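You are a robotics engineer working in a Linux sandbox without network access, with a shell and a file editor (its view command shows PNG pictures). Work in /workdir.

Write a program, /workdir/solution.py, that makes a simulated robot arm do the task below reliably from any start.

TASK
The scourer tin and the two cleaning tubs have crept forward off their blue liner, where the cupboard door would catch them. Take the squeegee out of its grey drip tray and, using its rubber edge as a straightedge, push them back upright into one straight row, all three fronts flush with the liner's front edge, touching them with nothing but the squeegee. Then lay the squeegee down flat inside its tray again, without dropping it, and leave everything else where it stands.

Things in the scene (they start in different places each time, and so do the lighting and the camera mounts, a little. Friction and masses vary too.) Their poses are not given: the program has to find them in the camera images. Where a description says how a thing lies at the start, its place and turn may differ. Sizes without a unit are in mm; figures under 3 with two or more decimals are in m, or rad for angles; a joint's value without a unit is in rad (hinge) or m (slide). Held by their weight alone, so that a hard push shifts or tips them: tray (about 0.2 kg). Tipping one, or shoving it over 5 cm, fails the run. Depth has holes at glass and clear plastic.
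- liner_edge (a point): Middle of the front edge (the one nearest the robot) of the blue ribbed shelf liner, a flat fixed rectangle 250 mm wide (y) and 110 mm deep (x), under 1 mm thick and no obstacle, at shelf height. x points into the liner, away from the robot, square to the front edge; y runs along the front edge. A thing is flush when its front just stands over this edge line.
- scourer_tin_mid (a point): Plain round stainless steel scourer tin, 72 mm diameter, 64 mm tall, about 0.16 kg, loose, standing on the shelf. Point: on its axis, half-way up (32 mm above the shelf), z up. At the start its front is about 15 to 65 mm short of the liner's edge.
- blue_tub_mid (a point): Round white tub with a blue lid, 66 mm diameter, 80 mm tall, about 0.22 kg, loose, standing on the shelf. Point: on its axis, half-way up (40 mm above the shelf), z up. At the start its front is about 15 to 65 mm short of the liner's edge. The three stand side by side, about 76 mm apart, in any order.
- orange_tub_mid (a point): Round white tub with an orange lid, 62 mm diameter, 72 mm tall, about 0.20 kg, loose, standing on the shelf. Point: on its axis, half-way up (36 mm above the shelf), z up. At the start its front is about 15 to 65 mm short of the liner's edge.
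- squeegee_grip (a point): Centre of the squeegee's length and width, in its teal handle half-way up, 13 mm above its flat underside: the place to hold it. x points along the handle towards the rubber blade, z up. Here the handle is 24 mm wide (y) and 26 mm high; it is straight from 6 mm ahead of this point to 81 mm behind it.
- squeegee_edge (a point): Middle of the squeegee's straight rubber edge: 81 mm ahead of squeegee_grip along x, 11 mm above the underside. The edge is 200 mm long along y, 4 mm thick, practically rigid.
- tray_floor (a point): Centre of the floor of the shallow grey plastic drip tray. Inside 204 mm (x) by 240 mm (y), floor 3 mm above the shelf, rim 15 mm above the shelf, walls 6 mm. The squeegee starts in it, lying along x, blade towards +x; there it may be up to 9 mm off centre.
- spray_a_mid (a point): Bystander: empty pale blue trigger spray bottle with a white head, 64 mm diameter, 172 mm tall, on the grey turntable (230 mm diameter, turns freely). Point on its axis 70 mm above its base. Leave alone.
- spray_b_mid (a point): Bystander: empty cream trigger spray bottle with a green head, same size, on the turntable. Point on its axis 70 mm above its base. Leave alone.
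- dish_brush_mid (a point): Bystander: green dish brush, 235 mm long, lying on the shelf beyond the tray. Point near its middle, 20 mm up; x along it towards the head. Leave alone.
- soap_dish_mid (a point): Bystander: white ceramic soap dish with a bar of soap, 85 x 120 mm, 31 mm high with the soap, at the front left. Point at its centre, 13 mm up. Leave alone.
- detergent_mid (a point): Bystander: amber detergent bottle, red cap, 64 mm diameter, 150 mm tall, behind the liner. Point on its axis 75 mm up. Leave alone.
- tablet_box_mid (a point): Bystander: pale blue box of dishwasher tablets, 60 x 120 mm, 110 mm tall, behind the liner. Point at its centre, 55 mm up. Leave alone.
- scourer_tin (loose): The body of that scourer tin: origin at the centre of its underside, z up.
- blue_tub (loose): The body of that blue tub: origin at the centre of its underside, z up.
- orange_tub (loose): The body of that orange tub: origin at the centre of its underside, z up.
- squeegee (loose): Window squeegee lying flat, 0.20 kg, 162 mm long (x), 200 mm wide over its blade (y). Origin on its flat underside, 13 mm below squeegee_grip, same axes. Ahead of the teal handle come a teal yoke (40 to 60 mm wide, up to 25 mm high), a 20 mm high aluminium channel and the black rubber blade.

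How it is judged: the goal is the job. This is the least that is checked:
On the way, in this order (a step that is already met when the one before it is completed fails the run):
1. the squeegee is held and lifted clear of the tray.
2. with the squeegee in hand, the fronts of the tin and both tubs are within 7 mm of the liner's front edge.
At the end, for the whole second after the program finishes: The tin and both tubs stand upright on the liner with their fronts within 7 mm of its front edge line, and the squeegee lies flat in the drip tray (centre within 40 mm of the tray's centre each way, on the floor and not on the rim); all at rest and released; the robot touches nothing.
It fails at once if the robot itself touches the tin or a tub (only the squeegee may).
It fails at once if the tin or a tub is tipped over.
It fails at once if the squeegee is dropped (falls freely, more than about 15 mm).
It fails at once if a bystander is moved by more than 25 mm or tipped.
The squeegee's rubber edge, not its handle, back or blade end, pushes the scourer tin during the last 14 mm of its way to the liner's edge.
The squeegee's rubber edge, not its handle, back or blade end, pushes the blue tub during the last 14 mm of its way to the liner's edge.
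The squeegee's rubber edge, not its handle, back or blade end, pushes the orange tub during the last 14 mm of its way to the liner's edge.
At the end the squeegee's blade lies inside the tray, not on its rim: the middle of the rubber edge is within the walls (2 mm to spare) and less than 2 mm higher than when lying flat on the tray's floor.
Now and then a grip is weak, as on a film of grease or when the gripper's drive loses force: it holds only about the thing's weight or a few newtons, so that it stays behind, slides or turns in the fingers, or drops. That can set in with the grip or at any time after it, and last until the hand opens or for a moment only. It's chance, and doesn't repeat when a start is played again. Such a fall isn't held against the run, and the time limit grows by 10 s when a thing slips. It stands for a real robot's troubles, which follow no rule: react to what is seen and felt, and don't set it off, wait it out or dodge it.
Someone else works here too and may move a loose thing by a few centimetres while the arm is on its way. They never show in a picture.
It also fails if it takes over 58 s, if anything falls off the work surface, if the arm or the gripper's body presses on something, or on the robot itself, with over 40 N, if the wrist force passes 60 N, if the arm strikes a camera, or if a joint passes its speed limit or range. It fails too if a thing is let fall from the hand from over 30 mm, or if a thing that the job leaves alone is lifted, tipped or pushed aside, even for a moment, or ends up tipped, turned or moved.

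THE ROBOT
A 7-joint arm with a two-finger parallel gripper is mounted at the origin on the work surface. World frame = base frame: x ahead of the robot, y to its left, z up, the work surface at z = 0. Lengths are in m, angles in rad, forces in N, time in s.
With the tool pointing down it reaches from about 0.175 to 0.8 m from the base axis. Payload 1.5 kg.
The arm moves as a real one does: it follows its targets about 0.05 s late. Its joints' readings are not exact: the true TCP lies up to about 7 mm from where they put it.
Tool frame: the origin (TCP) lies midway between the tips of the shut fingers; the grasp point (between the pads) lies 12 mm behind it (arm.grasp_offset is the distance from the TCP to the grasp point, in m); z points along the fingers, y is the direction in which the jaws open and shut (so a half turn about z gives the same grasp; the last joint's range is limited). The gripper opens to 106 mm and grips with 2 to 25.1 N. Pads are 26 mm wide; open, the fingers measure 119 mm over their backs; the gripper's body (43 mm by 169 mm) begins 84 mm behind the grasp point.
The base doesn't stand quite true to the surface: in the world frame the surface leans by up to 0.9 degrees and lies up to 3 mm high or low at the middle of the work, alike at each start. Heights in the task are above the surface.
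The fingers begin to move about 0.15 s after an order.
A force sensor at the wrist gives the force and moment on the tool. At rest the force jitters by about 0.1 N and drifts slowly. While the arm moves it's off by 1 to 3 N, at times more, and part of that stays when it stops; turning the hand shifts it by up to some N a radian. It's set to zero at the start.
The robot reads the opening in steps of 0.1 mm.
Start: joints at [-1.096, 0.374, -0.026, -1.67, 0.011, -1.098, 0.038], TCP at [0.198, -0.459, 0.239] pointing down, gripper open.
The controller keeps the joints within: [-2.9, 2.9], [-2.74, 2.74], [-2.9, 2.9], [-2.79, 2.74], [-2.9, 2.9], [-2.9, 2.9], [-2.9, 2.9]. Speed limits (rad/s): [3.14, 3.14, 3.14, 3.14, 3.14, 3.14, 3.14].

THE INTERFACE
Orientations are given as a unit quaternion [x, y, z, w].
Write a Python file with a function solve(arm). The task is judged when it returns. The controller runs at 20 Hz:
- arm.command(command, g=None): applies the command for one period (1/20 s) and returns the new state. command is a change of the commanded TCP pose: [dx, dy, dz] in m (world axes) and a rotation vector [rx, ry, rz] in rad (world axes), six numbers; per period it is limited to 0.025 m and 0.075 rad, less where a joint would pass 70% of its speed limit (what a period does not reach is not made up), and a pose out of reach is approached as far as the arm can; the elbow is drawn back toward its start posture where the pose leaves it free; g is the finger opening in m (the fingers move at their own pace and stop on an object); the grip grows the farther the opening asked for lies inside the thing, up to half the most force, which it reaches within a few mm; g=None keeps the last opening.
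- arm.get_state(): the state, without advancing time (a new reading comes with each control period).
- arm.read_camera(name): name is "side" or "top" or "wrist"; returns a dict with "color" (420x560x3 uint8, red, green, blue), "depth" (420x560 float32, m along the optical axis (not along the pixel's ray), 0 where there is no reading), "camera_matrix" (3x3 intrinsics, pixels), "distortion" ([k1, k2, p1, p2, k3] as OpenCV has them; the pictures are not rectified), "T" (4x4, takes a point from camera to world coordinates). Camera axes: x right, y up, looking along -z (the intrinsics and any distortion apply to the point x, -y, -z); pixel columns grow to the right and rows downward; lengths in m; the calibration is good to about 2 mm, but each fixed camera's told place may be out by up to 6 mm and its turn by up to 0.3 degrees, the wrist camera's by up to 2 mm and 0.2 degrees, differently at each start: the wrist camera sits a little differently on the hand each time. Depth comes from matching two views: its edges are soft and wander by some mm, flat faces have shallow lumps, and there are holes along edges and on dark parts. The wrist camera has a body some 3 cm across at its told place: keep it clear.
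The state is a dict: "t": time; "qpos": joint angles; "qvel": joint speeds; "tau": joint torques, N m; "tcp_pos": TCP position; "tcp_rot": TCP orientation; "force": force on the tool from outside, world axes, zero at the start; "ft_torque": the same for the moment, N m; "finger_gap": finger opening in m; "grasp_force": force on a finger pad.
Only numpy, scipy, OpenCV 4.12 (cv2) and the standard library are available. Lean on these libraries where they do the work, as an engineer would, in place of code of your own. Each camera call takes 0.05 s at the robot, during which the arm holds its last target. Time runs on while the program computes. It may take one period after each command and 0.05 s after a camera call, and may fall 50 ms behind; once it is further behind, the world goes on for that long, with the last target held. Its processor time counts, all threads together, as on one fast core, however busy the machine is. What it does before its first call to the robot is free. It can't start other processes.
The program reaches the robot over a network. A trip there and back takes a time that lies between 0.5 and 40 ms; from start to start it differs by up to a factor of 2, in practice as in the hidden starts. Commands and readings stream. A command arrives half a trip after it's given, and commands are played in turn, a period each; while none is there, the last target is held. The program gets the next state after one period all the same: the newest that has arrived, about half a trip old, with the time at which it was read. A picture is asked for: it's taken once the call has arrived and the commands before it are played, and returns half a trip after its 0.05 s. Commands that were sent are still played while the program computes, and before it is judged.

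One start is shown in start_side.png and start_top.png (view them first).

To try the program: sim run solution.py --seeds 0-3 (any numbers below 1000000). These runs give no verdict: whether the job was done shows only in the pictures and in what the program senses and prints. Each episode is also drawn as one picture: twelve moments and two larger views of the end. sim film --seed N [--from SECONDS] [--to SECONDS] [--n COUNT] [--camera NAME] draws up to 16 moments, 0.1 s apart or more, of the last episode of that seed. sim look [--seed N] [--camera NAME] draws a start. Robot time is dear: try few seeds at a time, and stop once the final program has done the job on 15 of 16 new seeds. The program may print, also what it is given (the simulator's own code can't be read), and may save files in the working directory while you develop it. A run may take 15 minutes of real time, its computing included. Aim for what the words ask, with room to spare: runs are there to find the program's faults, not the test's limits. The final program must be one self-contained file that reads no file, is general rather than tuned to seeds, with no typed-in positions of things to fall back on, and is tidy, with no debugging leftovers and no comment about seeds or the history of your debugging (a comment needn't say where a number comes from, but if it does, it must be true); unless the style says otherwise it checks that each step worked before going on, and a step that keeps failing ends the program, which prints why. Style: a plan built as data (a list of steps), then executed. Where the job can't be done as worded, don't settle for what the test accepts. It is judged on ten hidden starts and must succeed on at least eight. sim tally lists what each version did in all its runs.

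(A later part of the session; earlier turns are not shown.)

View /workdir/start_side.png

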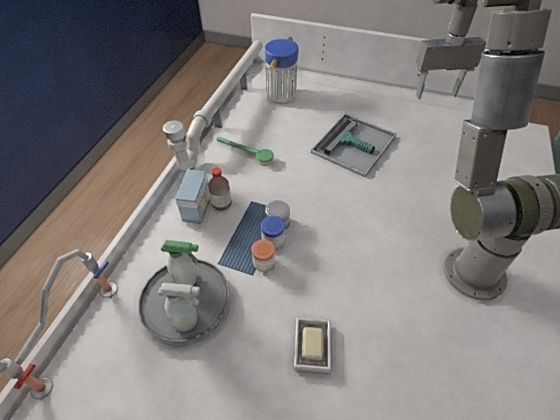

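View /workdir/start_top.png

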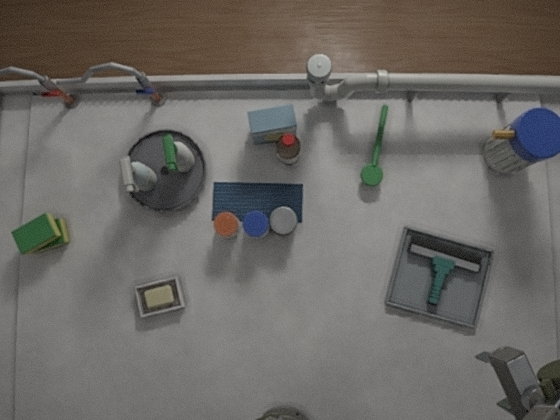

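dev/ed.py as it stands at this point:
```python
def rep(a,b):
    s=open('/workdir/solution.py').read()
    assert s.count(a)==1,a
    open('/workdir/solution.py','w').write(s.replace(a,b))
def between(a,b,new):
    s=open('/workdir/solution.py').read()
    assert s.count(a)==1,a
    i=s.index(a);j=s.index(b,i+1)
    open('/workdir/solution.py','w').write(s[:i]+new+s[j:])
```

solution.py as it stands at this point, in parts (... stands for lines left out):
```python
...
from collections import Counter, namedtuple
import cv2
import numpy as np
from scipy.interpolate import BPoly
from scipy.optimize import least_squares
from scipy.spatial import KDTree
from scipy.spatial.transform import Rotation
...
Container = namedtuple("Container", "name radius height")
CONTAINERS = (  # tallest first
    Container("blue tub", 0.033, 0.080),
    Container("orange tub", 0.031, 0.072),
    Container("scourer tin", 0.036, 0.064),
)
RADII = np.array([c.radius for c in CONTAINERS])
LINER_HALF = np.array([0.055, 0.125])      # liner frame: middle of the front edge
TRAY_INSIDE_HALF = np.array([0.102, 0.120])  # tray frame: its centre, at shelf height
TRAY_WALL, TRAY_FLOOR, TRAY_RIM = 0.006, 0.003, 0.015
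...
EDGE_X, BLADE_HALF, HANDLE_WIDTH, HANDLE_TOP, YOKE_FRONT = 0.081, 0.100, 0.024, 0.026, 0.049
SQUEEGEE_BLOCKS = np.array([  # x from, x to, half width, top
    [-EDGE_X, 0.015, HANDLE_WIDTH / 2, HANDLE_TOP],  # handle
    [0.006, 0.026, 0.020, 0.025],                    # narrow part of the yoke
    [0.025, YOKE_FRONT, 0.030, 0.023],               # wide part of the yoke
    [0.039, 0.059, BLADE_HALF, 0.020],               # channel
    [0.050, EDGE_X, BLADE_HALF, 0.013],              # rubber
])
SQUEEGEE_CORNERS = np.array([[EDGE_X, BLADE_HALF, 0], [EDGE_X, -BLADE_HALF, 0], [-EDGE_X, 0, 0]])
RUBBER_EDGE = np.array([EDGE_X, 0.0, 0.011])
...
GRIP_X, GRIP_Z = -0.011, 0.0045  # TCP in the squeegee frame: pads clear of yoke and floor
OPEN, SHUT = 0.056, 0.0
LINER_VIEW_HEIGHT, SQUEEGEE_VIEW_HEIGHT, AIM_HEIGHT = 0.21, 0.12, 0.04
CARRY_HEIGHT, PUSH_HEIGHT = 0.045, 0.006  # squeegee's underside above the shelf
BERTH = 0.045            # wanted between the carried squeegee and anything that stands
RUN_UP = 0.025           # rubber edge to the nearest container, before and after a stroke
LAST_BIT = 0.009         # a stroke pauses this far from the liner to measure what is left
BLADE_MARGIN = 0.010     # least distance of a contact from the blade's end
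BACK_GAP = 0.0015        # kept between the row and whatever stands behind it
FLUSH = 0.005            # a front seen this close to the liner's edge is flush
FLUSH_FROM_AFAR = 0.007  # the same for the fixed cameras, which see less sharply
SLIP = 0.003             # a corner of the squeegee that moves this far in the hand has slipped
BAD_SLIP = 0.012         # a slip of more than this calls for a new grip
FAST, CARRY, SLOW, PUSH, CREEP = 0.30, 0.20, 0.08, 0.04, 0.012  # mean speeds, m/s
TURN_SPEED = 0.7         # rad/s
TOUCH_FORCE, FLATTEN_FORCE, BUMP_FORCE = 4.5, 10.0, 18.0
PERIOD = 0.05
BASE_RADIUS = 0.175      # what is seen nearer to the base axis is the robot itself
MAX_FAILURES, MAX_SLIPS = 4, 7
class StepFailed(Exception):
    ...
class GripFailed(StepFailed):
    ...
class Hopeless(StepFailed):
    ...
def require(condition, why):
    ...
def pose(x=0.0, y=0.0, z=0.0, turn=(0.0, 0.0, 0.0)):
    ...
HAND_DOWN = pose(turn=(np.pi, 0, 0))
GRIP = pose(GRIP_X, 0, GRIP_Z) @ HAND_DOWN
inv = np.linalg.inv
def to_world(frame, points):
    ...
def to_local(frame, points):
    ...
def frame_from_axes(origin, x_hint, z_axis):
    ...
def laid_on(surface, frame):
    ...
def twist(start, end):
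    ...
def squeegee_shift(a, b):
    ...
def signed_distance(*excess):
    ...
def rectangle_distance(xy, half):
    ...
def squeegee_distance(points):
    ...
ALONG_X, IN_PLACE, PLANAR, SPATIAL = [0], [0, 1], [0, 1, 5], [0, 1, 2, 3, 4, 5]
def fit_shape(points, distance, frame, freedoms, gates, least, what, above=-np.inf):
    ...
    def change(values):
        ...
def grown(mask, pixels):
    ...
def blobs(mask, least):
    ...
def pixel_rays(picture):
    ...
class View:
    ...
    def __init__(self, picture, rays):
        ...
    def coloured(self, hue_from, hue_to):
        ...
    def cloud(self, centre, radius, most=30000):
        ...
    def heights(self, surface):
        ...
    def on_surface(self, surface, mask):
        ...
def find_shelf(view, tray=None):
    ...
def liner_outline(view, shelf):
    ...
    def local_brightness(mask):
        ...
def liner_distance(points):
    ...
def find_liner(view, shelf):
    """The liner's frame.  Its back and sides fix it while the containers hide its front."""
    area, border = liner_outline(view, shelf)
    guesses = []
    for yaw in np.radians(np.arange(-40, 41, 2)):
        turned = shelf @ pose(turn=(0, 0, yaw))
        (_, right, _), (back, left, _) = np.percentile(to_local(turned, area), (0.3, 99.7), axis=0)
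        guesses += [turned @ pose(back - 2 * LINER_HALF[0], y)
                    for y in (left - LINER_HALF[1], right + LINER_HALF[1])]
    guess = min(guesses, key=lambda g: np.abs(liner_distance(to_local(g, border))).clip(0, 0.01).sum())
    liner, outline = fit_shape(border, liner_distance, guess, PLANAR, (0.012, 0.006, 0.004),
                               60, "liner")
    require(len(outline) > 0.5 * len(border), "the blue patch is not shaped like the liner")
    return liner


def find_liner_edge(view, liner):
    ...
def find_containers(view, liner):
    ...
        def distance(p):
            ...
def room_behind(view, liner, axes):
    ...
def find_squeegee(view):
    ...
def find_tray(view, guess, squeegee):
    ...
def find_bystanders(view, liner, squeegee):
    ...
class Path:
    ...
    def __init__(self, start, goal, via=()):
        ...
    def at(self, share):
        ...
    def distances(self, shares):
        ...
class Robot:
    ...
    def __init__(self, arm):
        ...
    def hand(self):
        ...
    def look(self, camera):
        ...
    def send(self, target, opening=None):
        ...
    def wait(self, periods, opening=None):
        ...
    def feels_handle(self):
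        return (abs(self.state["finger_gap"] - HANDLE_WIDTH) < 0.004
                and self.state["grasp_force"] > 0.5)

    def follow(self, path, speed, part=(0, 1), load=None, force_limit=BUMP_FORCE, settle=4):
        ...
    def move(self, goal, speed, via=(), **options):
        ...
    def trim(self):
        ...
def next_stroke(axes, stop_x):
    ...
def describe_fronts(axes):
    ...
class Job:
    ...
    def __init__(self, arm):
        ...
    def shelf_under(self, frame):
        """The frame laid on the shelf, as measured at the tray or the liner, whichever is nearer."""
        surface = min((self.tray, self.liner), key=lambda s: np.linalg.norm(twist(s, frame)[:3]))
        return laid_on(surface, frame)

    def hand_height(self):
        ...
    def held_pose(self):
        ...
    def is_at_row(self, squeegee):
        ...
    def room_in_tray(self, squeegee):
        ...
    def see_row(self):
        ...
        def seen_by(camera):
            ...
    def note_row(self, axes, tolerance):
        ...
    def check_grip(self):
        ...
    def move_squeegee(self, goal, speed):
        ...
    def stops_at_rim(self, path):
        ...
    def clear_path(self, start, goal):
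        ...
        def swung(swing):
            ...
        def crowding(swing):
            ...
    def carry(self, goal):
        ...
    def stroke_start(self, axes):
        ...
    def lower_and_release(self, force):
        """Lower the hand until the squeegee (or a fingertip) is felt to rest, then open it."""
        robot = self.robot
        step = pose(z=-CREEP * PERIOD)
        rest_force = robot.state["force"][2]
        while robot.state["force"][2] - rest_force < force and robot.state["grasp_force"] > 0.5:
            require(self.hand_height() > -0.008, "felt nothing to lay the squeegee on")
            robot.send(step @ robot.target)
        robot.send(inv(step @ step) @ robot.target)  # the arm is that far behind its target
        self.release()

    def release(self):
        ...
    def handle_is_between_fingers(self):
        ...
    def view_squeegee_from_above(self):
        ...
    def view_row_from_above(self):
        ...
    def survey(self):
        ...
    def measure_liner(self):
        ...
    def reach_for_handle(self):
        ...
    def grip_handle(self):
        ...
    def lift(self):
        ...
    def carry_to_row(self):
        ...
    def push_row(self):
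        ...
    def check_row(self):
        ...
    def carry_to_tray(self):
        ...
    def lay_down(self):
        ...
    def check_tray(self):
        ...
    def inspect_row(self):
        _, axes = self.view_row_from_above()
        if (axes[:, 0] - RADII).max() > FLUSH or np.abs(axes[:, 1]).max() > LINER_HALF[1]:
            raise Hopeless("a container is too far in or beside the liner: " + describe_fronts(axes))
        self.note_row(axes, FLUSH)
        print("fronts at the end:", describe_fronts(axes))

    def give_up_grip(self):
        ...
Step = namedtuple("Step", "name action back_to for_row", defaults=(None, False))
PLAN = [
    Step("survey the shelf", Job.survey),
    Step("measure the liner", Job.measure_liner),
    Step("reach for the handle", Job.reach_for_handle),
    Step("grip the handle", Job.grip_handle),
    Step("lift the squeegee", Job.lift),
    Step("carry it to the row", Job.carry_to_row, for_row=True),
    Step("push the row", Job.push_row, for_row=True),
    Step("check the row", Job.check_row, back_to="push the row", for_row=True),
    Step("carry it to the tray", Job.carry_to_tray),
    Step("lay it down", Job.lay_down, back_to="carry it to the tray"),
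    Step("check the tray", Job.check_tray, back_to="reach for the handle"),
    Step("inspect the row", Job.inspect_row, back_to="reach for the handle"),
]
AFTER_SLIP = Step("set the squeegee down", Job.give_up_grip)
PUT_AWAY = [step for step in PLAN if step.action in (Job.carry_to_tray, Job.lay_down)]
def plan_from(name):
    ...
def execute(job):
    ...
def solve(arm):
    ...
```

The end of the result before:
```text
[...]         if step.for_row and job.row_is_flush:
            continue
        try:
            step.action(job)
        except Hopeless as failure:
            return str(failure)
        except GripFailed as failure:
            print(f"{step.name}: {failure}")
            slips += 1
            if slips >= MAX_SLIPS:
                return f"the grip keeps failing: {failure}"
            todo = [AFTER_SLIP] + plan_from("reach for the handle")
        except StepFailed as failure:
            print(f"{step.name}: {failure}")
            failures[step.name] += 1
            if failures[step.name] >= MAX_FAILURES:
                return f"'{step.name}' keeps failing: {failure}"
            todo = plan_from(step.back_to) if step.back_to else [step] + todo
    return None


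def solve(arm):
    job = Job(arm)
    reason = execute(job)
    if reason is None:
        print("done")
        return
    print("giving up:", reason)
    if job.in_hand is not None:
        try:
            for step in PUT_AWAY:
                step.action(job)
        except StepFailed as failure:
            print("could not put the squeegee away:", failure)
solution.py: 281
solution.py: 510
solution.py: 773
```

```bash
cd /workdir/dev; python3 - <<'E'
from ed import *
rep('''        return (abs(self.state["finger_gap"] - HANDLE_WIDTH) < 0.004
                and self.state["grasp_force"] > 0.5)
''','''        """Whether the fingers, told to shut, are kept apart by the handle's width."""
        return abs(self.state["finger_gap"] - HANDLE_WIDTH) < 0.004
''')
rep('''robot.state["grasp_force"] > 0.5:''','''robot.state["finger_gap"] > 0.01:''')
rep('''    guess = min(guesses, key=lambda g: np.abs(liner_distance(to_local(g, border))).clip(0, 0.01).sum())
''','''    misfits = [np.abs(liner_distance(to_local(g, border))).clip(0, 0.01).sum() for g in guesses]
    guess = guesses[np.argmin(misfits)]
''')
rep("as measured at the tray or the liner, whichever is nearer.","as measured at the nearer of tray and liner.")
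rep("a container is too far in or beside the liner: ","a container is too far in or off the liner: ")
E
cd ..; python3 -c "import solution"; awk 'length>100' solution.py; sim run solution.py --seeds 100-105
```

```text
seed 100: ran (35.19 s, 0.82 s of it while the program computed)
  peaks (forces smoothed over 0.04 s; joint_speed as a share of its limit): {'wrist_N': 11.15, 'joint_speed': 0.37}
  printed:
    fronts at the start: blue tub -16.7 mm, orange tub -32.2 mm, scourer tin -33.5 mm
    carry it to the row: the squeegee has slipped by 20 mm
    the squeegee lies in the tray, 19 mm from the nearest wall
    fronts at the end: blue tub +0.8 mm, orange tub +1.5 mm, scourer tin +0.8 mm
    done
seed 101: ran (30.09 s, 1.02 s of it while the program computed)
  peaks (forces smoothed over 0.04 s; joint_speed as a share of its limit): {'wrist_N': 10.01, 'joint_speed': 0.37}
  printed:
    fronts at the start: blue tub -17.4 mm, orange tub -45.1 mm, scourer tin -44.2 mm
    the squeegee lies in the tray, 18 mm from the nearest wall
    fronts at the end: blue tub +0.6 mm, orange tub +0.5 mm, scourer tin +0.4 mm
    done
seed 102: ran (29.22 s, 0.89 s of it while the program computed)
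  peaks (forces smoothed over 0.04 s; joint_speed as a share of its limit): {'wrist_N': 8.33, 'joint_speed': 0.34}
  printed:
    fronts at the start: blue tub -29.2 mm, orange tub -27.6 mm, scourer tin -19.9 mm
    the squeegee lies in the tray, 20 mm from the nearest wall
    fronts at the end: blue tub +0.9 mm, orange tub +1.1 mm, scourer tin +0.8 mm
    done
seed 103: ran (27.05 s, 0.86 s of it while the program computed)
  peaks (forces smoothed over 0.04 s; joint_speed as a share of its limit): {'wrist_N': 8.67, 'joint_speed': 0.29}
  printed:
    fronts at the start: blue tub -52.8 mm, orange tub -50.4 mm, scourer tin -33.7 mm
    the squeegee lies in the tray, 20 mm from the nearest wall
    fronts at the end: blue tub +0.4 mm, orange tub +0.1 mm, scourer tin +0.2 mm
    done
seed 104: ran (28.19 s, 0.42 s of it while the program computed)
  peaks (forces smoothed over 0.04 s; joint_speed as a share of its limit): {'wrist_N': 9.72, 'joint_speed': 0.35}
  printed:
    fronts at the start: blue tub -29.9 mm, orange tub -41.0 mm, scourer tin -35.3 mm
    the squeegee lies in the tray, 18 mm from the nearest wall
    fronts at the end: blue tub +1.0 mm, orange tub +1.0 mm, scourer tin +0.6 mm
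    done
seed 105: ran (30.9 s, 0.57 s of it while the program computed)
  peaks (forces smoothed over 0.04 s; joint_speed as a share of its limit): {'wrist_N': 9.01, 'joint_speed': 0.37}
  printed:
    fronts at the start: blue tub -42.2 mm, orange tub -30.9 mm, scourer tin -55.2 mm
    the squeegee lies in the tray, 19 mm from the nearest wall
    fronts at the end: blue tub +0.5 mm, orange tub +1.4 mm, scourer tin +1.1 mm
    done
seed 100 drawn, picture: /workdir/pics/film_26_100.png
seed 101 drawn, picture: /workdir/pics/film_26_101.png
seed 102 drawn, picture: /workdir/pics/film_26_102.png
seed 103 drawn, picture: /workdir/pics/film_26_103.png
seed 104 drawn, picture: /workdir/pics/film_26_104.png
seed 105 drawn, picture: /workdir/pics/film_26_105.png
6 run
```

```bash
cd /workdir; sim tally | tail -8; sim run solution.py --seeds 106-110
```

```text
version 3, dev/run.py: 2 runs, on seeds 2-3; peak wrist force 7 N, highest fall 0 mm, largest shift of a thing to be left alone 0 mm
version 4, dev/run.py: 6 runs, on seeds 4-9; peak wrist force 17 N, highest fall 0 mm, largest shift of a thing to be left alone 0 mm
version 5, dev/run.py: 5 runs, on seeds 7,10-13; peak wrist force 10 N, highest fall 0 mm, largest shift of a thing to be left alone 1 mm
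version 6, dev/run_inj.py: 2 runs, on seeds 14-15; peak wrist force 9 N, highest fall 0 mm, largest shift of a thing to be left alone 0 mm
version 7, dev/run_inj.py: 1 runs, on seeds 14; peak wrist force 9 N, highest fall 23 mm, largest shift of a thing to be left alone 0 mm
version 8, dev/run.py: 1 runs, on seeds 14; peak wrist force 9 N, highest fall 0 mm, largest shift of a thing to be left alone 0 mm
version 9, dev/run_inj.py: 1 runs, on seeds 15; peak wrist force 9 N, highest fall 35 mm, largest shift of a thing to be left alone 0 mm
version 10, solution.py as it stands: 6 runs, on seeds 100-105; peak wrist force 11 N, highest fall 0 mm, largest shift of a thing to be left alone 0 mm
seed 106: ran (28.52 s, 0.63 s of it while the program computed)
  peaks (forces smoothed over 0.04 s; joint_speed as a share of its limit): {'wrist_N': 9.36, 'joint_speed': 0.33}
  printed:
    fronts at the start: blue tub -21.2 mm, orange tub -15.4 mm, scourer tin -49.5 mm
    making up for a slip of 8 mm
    the squeegee lies in the tray, 20 mm from the nearest wall
    fronts at the end: blue tub +1.1 mm, orange tub +1.4 mm, scourer tin +1.1 mm
    done
seed 107: ran (29.28 s, 0.98 s of it while the program computed)
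  peaks (forces smoothed over 0.04 s; joint_speed as a share of its limit): {'wrist_N': 8.34, 'joint_speed': 0.3}
  printed:
    fronts at the start: blue tub -52.7 mm, orange tub -56.4 mm, scourer tin -41.6 mm
    the squeegee lies in the tray, 18 mm from the nearest wall
    fronts at the end: blue tub -0.1 mm, orange tub +0.3 mm, scourer tin +0.6 mm
    done
seed 108: ran (28.84 s, 0.8 s of it while the program computed)
  peaks (forces smoothed over 0.04 s; joint_speed as a share of its limit): {'wrist_N': 8.47, 'joint_speed': 0.35}
  printed:
    fronts at the start: blue tub -40.7 mm, orange tub -41.8 mm, scourer tin -52.3 mm
    the squeegee lies in the tray, 19 mm from the nearest wall
    fronts at the end: blue tub +0.7 mm, orange tub +0.9 mm, scourer tin +0.7 mm
    done
seed 109: ran (29.47 s, 0.84 s of it while the program computed)
  peaks (forces smoothed over 0.04 s; joint_speed as a share of its limit): {'wrist_N': 8.53, 'joint_speed': 0.36}
  printed:
    fronts at the start: blue tub -36.3 mm, orange tub -31.2 mm, scourer tin -36.5 mm
    the squeegee lies in the tray, 20 mm from the nearest wall
    fronts at the end: blue tub +0.2 mm, orange tub +0.6 mm, scourer tin +0.7 mm
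    done
seed 110: ran (28.1 s, 0.77 s of it while the program computed)
  peaks (forces smoothed over 0.04 s; joint_speed as a share of its limit): {'wrist_N': 8.47, 'joint_speed': 0.3}
  printed:
    fronts at the start: blue tub -57.5 mm, orange tub -47.3 mm, scourer tin -59.2 mm
    the squeegee lies in the tray, 19 mm from the nearest wall
    fronts at the end: blue tub +1.2 mm, orange tub +0.2 mm, scourer tin +1.2 mm
    done
seed 106 drawn, picture: /workdir/pics/film_31_106.png
seed 107 drawn, picture: /workdir/pics/film_31_107.png
seed 108 drawn, picture: /workdir/pics/film_31_108.png
seed 109 drawn, picture: /workdir/pics/film_31_109.png
seed 110 drawn, picture: /workdir/pics/film_31_110.png
5 run
```

```bash
cd /workdir; sim run solution.py --seeds 111-115; sim tally; python3 -c "
import cv2,glob,numpy as np
a=[cv2.resize(cv2.imread(sorted(glob.glob(f'pics/film_*_{s}.png'))[-1])[675:],(660,248),interpolation=cv2.INTER_AREA) for s in range(100,116)]
a+=[a[0]*0]*2
cv2.imwrite('m.png',np.vstack([np.hstack(a[i:i+3]) for i in range(0,18,3)]))"
```

View /workdir/m.png

```text
seed 111: ran (29.85 s, 0.85 s of it while the program computed)
  peaks (forces smoothed over 0.04 s; joint_speed as a share of its limit): {'wrist_N': 8.96, 'joint_speed': 0.3}
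  printed:
    fronts at the start: blue tub -49.1 mm, orange tub -23.6 mm, scourer tin -60.2 mm
    the squeegee lies in the tray, 19 mm from the nearest wall
    fronts at the end: blue tub +1.2 mm, orange tub +1.1 mm, scourer tin +0.6 mm
    done
seed 112: ran (28.05 s, 0.78 s of it while the program computed)
  peaks (forces smoothed over 0.04 s; joint_speed as a share of its limit): {'wrist_N': 8.51, 'joint_speed': 0.3}
  printed:
    fronts at the start: blue tub -36.8 mm, orange tub -55.3 mm, scourer tin -52.9 mm
    the squeegee lies in the tray, 20 mm from the nearest wall
    fronts at the end: blue tub +0.7 mm, orange tub +0.8 mm, scourer tin +1.2 mm
    done
seed 113: ran (29.33 s, 0.76 s of it while the program computed)
  peaks (forces smoothed over 0.04 s; joint_speed as a share of its limit): {'wrist_N': 8.39, 'joint_speed': 0.31}
  printed:
    fronts at the start: blue tub -39.5 mm, orange tub -56.0 mm, scourer tin -51.8 mm
    the squeegee lies in the tray, 18 mm from the nearest wall
    fronts at the end: blue tub +0.6 mm, orange tub +0.1 mm, scourer tin +0.5 mm
    done
seed 114: ran (27.02 s, 0.78 s of it while the program computed)
  peaks (forces smoothed over 0.04 s; joint_speed as a share of its limit): {'wrist_N': 9.23, 'joint_speed': 0.32}
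  printed:
    fronts at the start: blue tub -32.9 mm, orange tub -35.7 mm, scourer tin -23.7 mm
    the squeegee lies in the tray, 19 mm from the nearest wall
    fronts at the end: blue tub +0.8 mm, orange tub +0.5 mm, scourer tin +1.8 mm
    done
seed 115: ran (27.62 s, 0.67 s of it while the program computed)
  peaks (forces smoothed over 0.04 s; joint_speed as a share of its limit): {'wrist_N': 10.13, 'joint_speed': 0.37}
  printed:
    fronts at the start: blue tub -41.7 mm, orange tub -42.8 mm, scourer tin -28.8 mm
    the squeegee lies in the tray, 18 mm from the nearest wall
    fronts at the end: blue tub +1.3 mm, orange tub +0.6 mm, scourer tin +1.2 mm
    done
seed 111 drawn, picture: /workdir/pics/film_36_111.png
seed 112 drawn, picture: /workdir/pics/film_36_112.png
seed 113 drawn, picture: /workdir/pics/film_36_113.png
seed 114 drawn, picture: /workdir/pics/film_36_114.png
seed 115 drawn, picture: /workdir/pics/film_36_115.png
5 run
version 1, dev/probe0.py: 1 runs, on seeds 1; peak wrist force 0 N, highest fall 0 mm, largest shift of a thing to be left alone 0 mm
version 2, dev/probe1.py: 1 runs, on seeds 2; peak wrist force 52 N, highest fall 0 mm, largest shift of a thing to be left alone 0 mm
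version 3, dev/run.py: 2 runs, on seeds 2-3; peak wrist force 7 N, highest fall 0 mm, largest shift of a thing to be left alone 0 mm
version 4, dev/run.py: 6 runs, on seeds 4-9; peak wrist force 17 N, highest fall 0 mm, largest shift of a thing to be left alone 0 mm
version 5, dev/run.py: 5 runs, on seeds 7,10-13; peak wrist force 10 N, highest fall 0 mm, largest shift of a thing to be left alone 1 mm
version 6, dev/run_inj.py: 2 runs, on seeds 14-15; peak wrist force 9 N, highest fall 0 mm, largest shift of a thing to be left alone 0 mm
version 7, dev/run_inj.py: 1 runs, on seeds 14; peak wrist force 9 N, highest fall 23 mm, largest shift of a thing to be left alone 0 mm
version 8, dev/run.py: 1 runs, on seeds 14; peak wrist force 9 N, highest fall 0 mm, largest shift of a thing to be left alone 0 mm
version 9, dev/run_inj.py: 1 runs, on seeds 15; peak wrist force 9 N, highest fall 35 mm, largest shift of a thing to be left alone 0 mm
version 10, solution.py as it stands: 16 runs, on seeds 100-115; peak wrist force 11 N, highest fall 0 mm, largest shift of a thing to be left alone 0 mm
```

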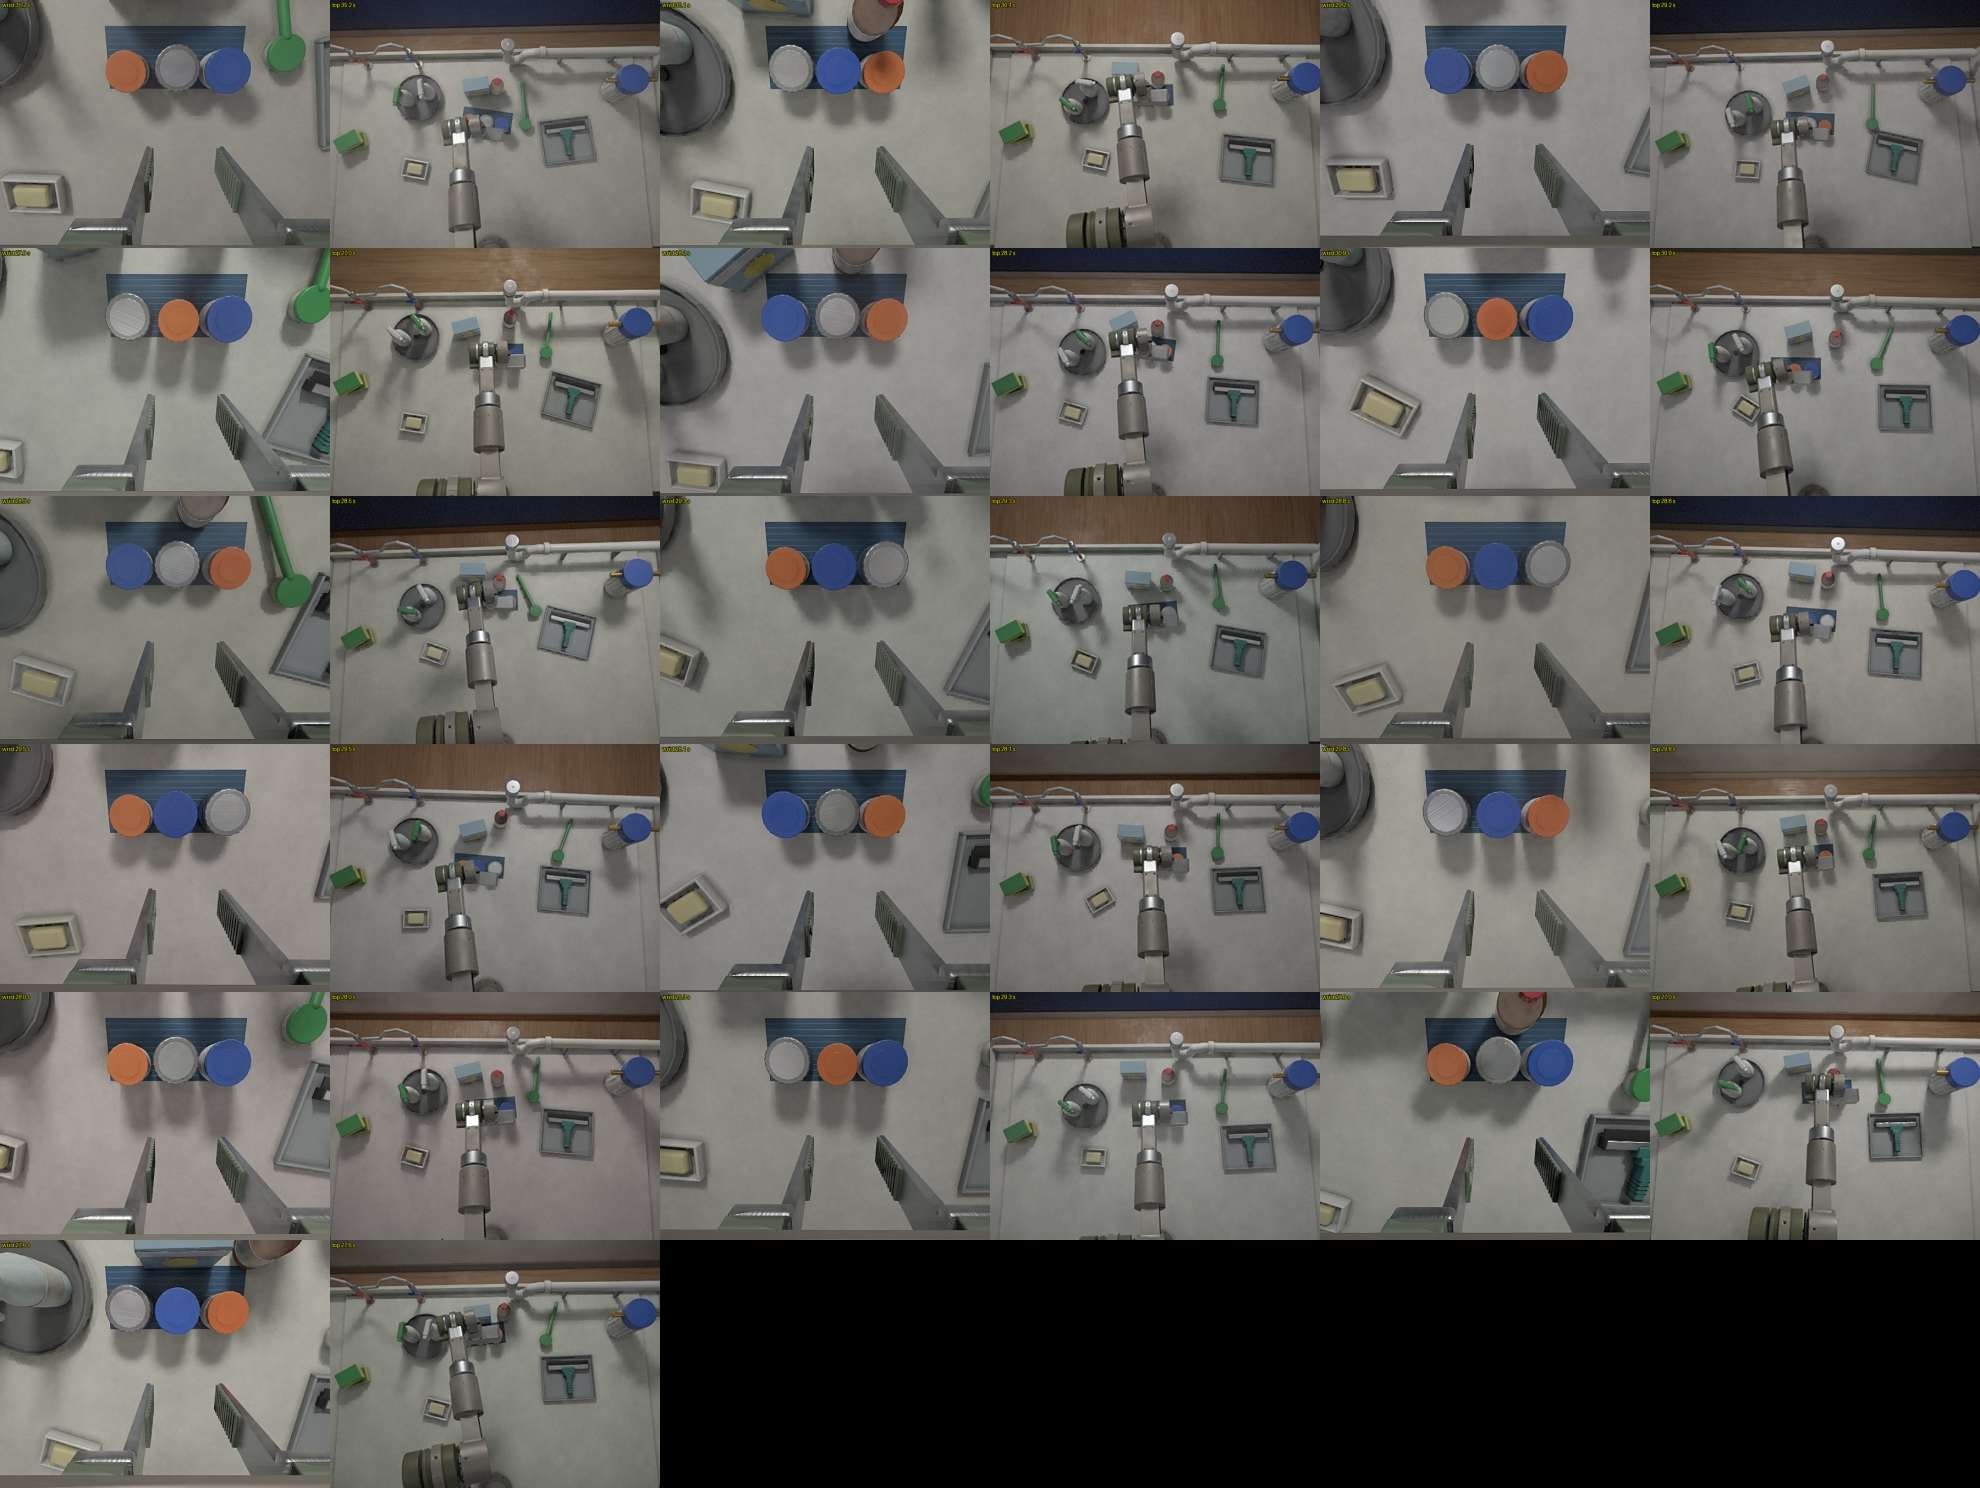

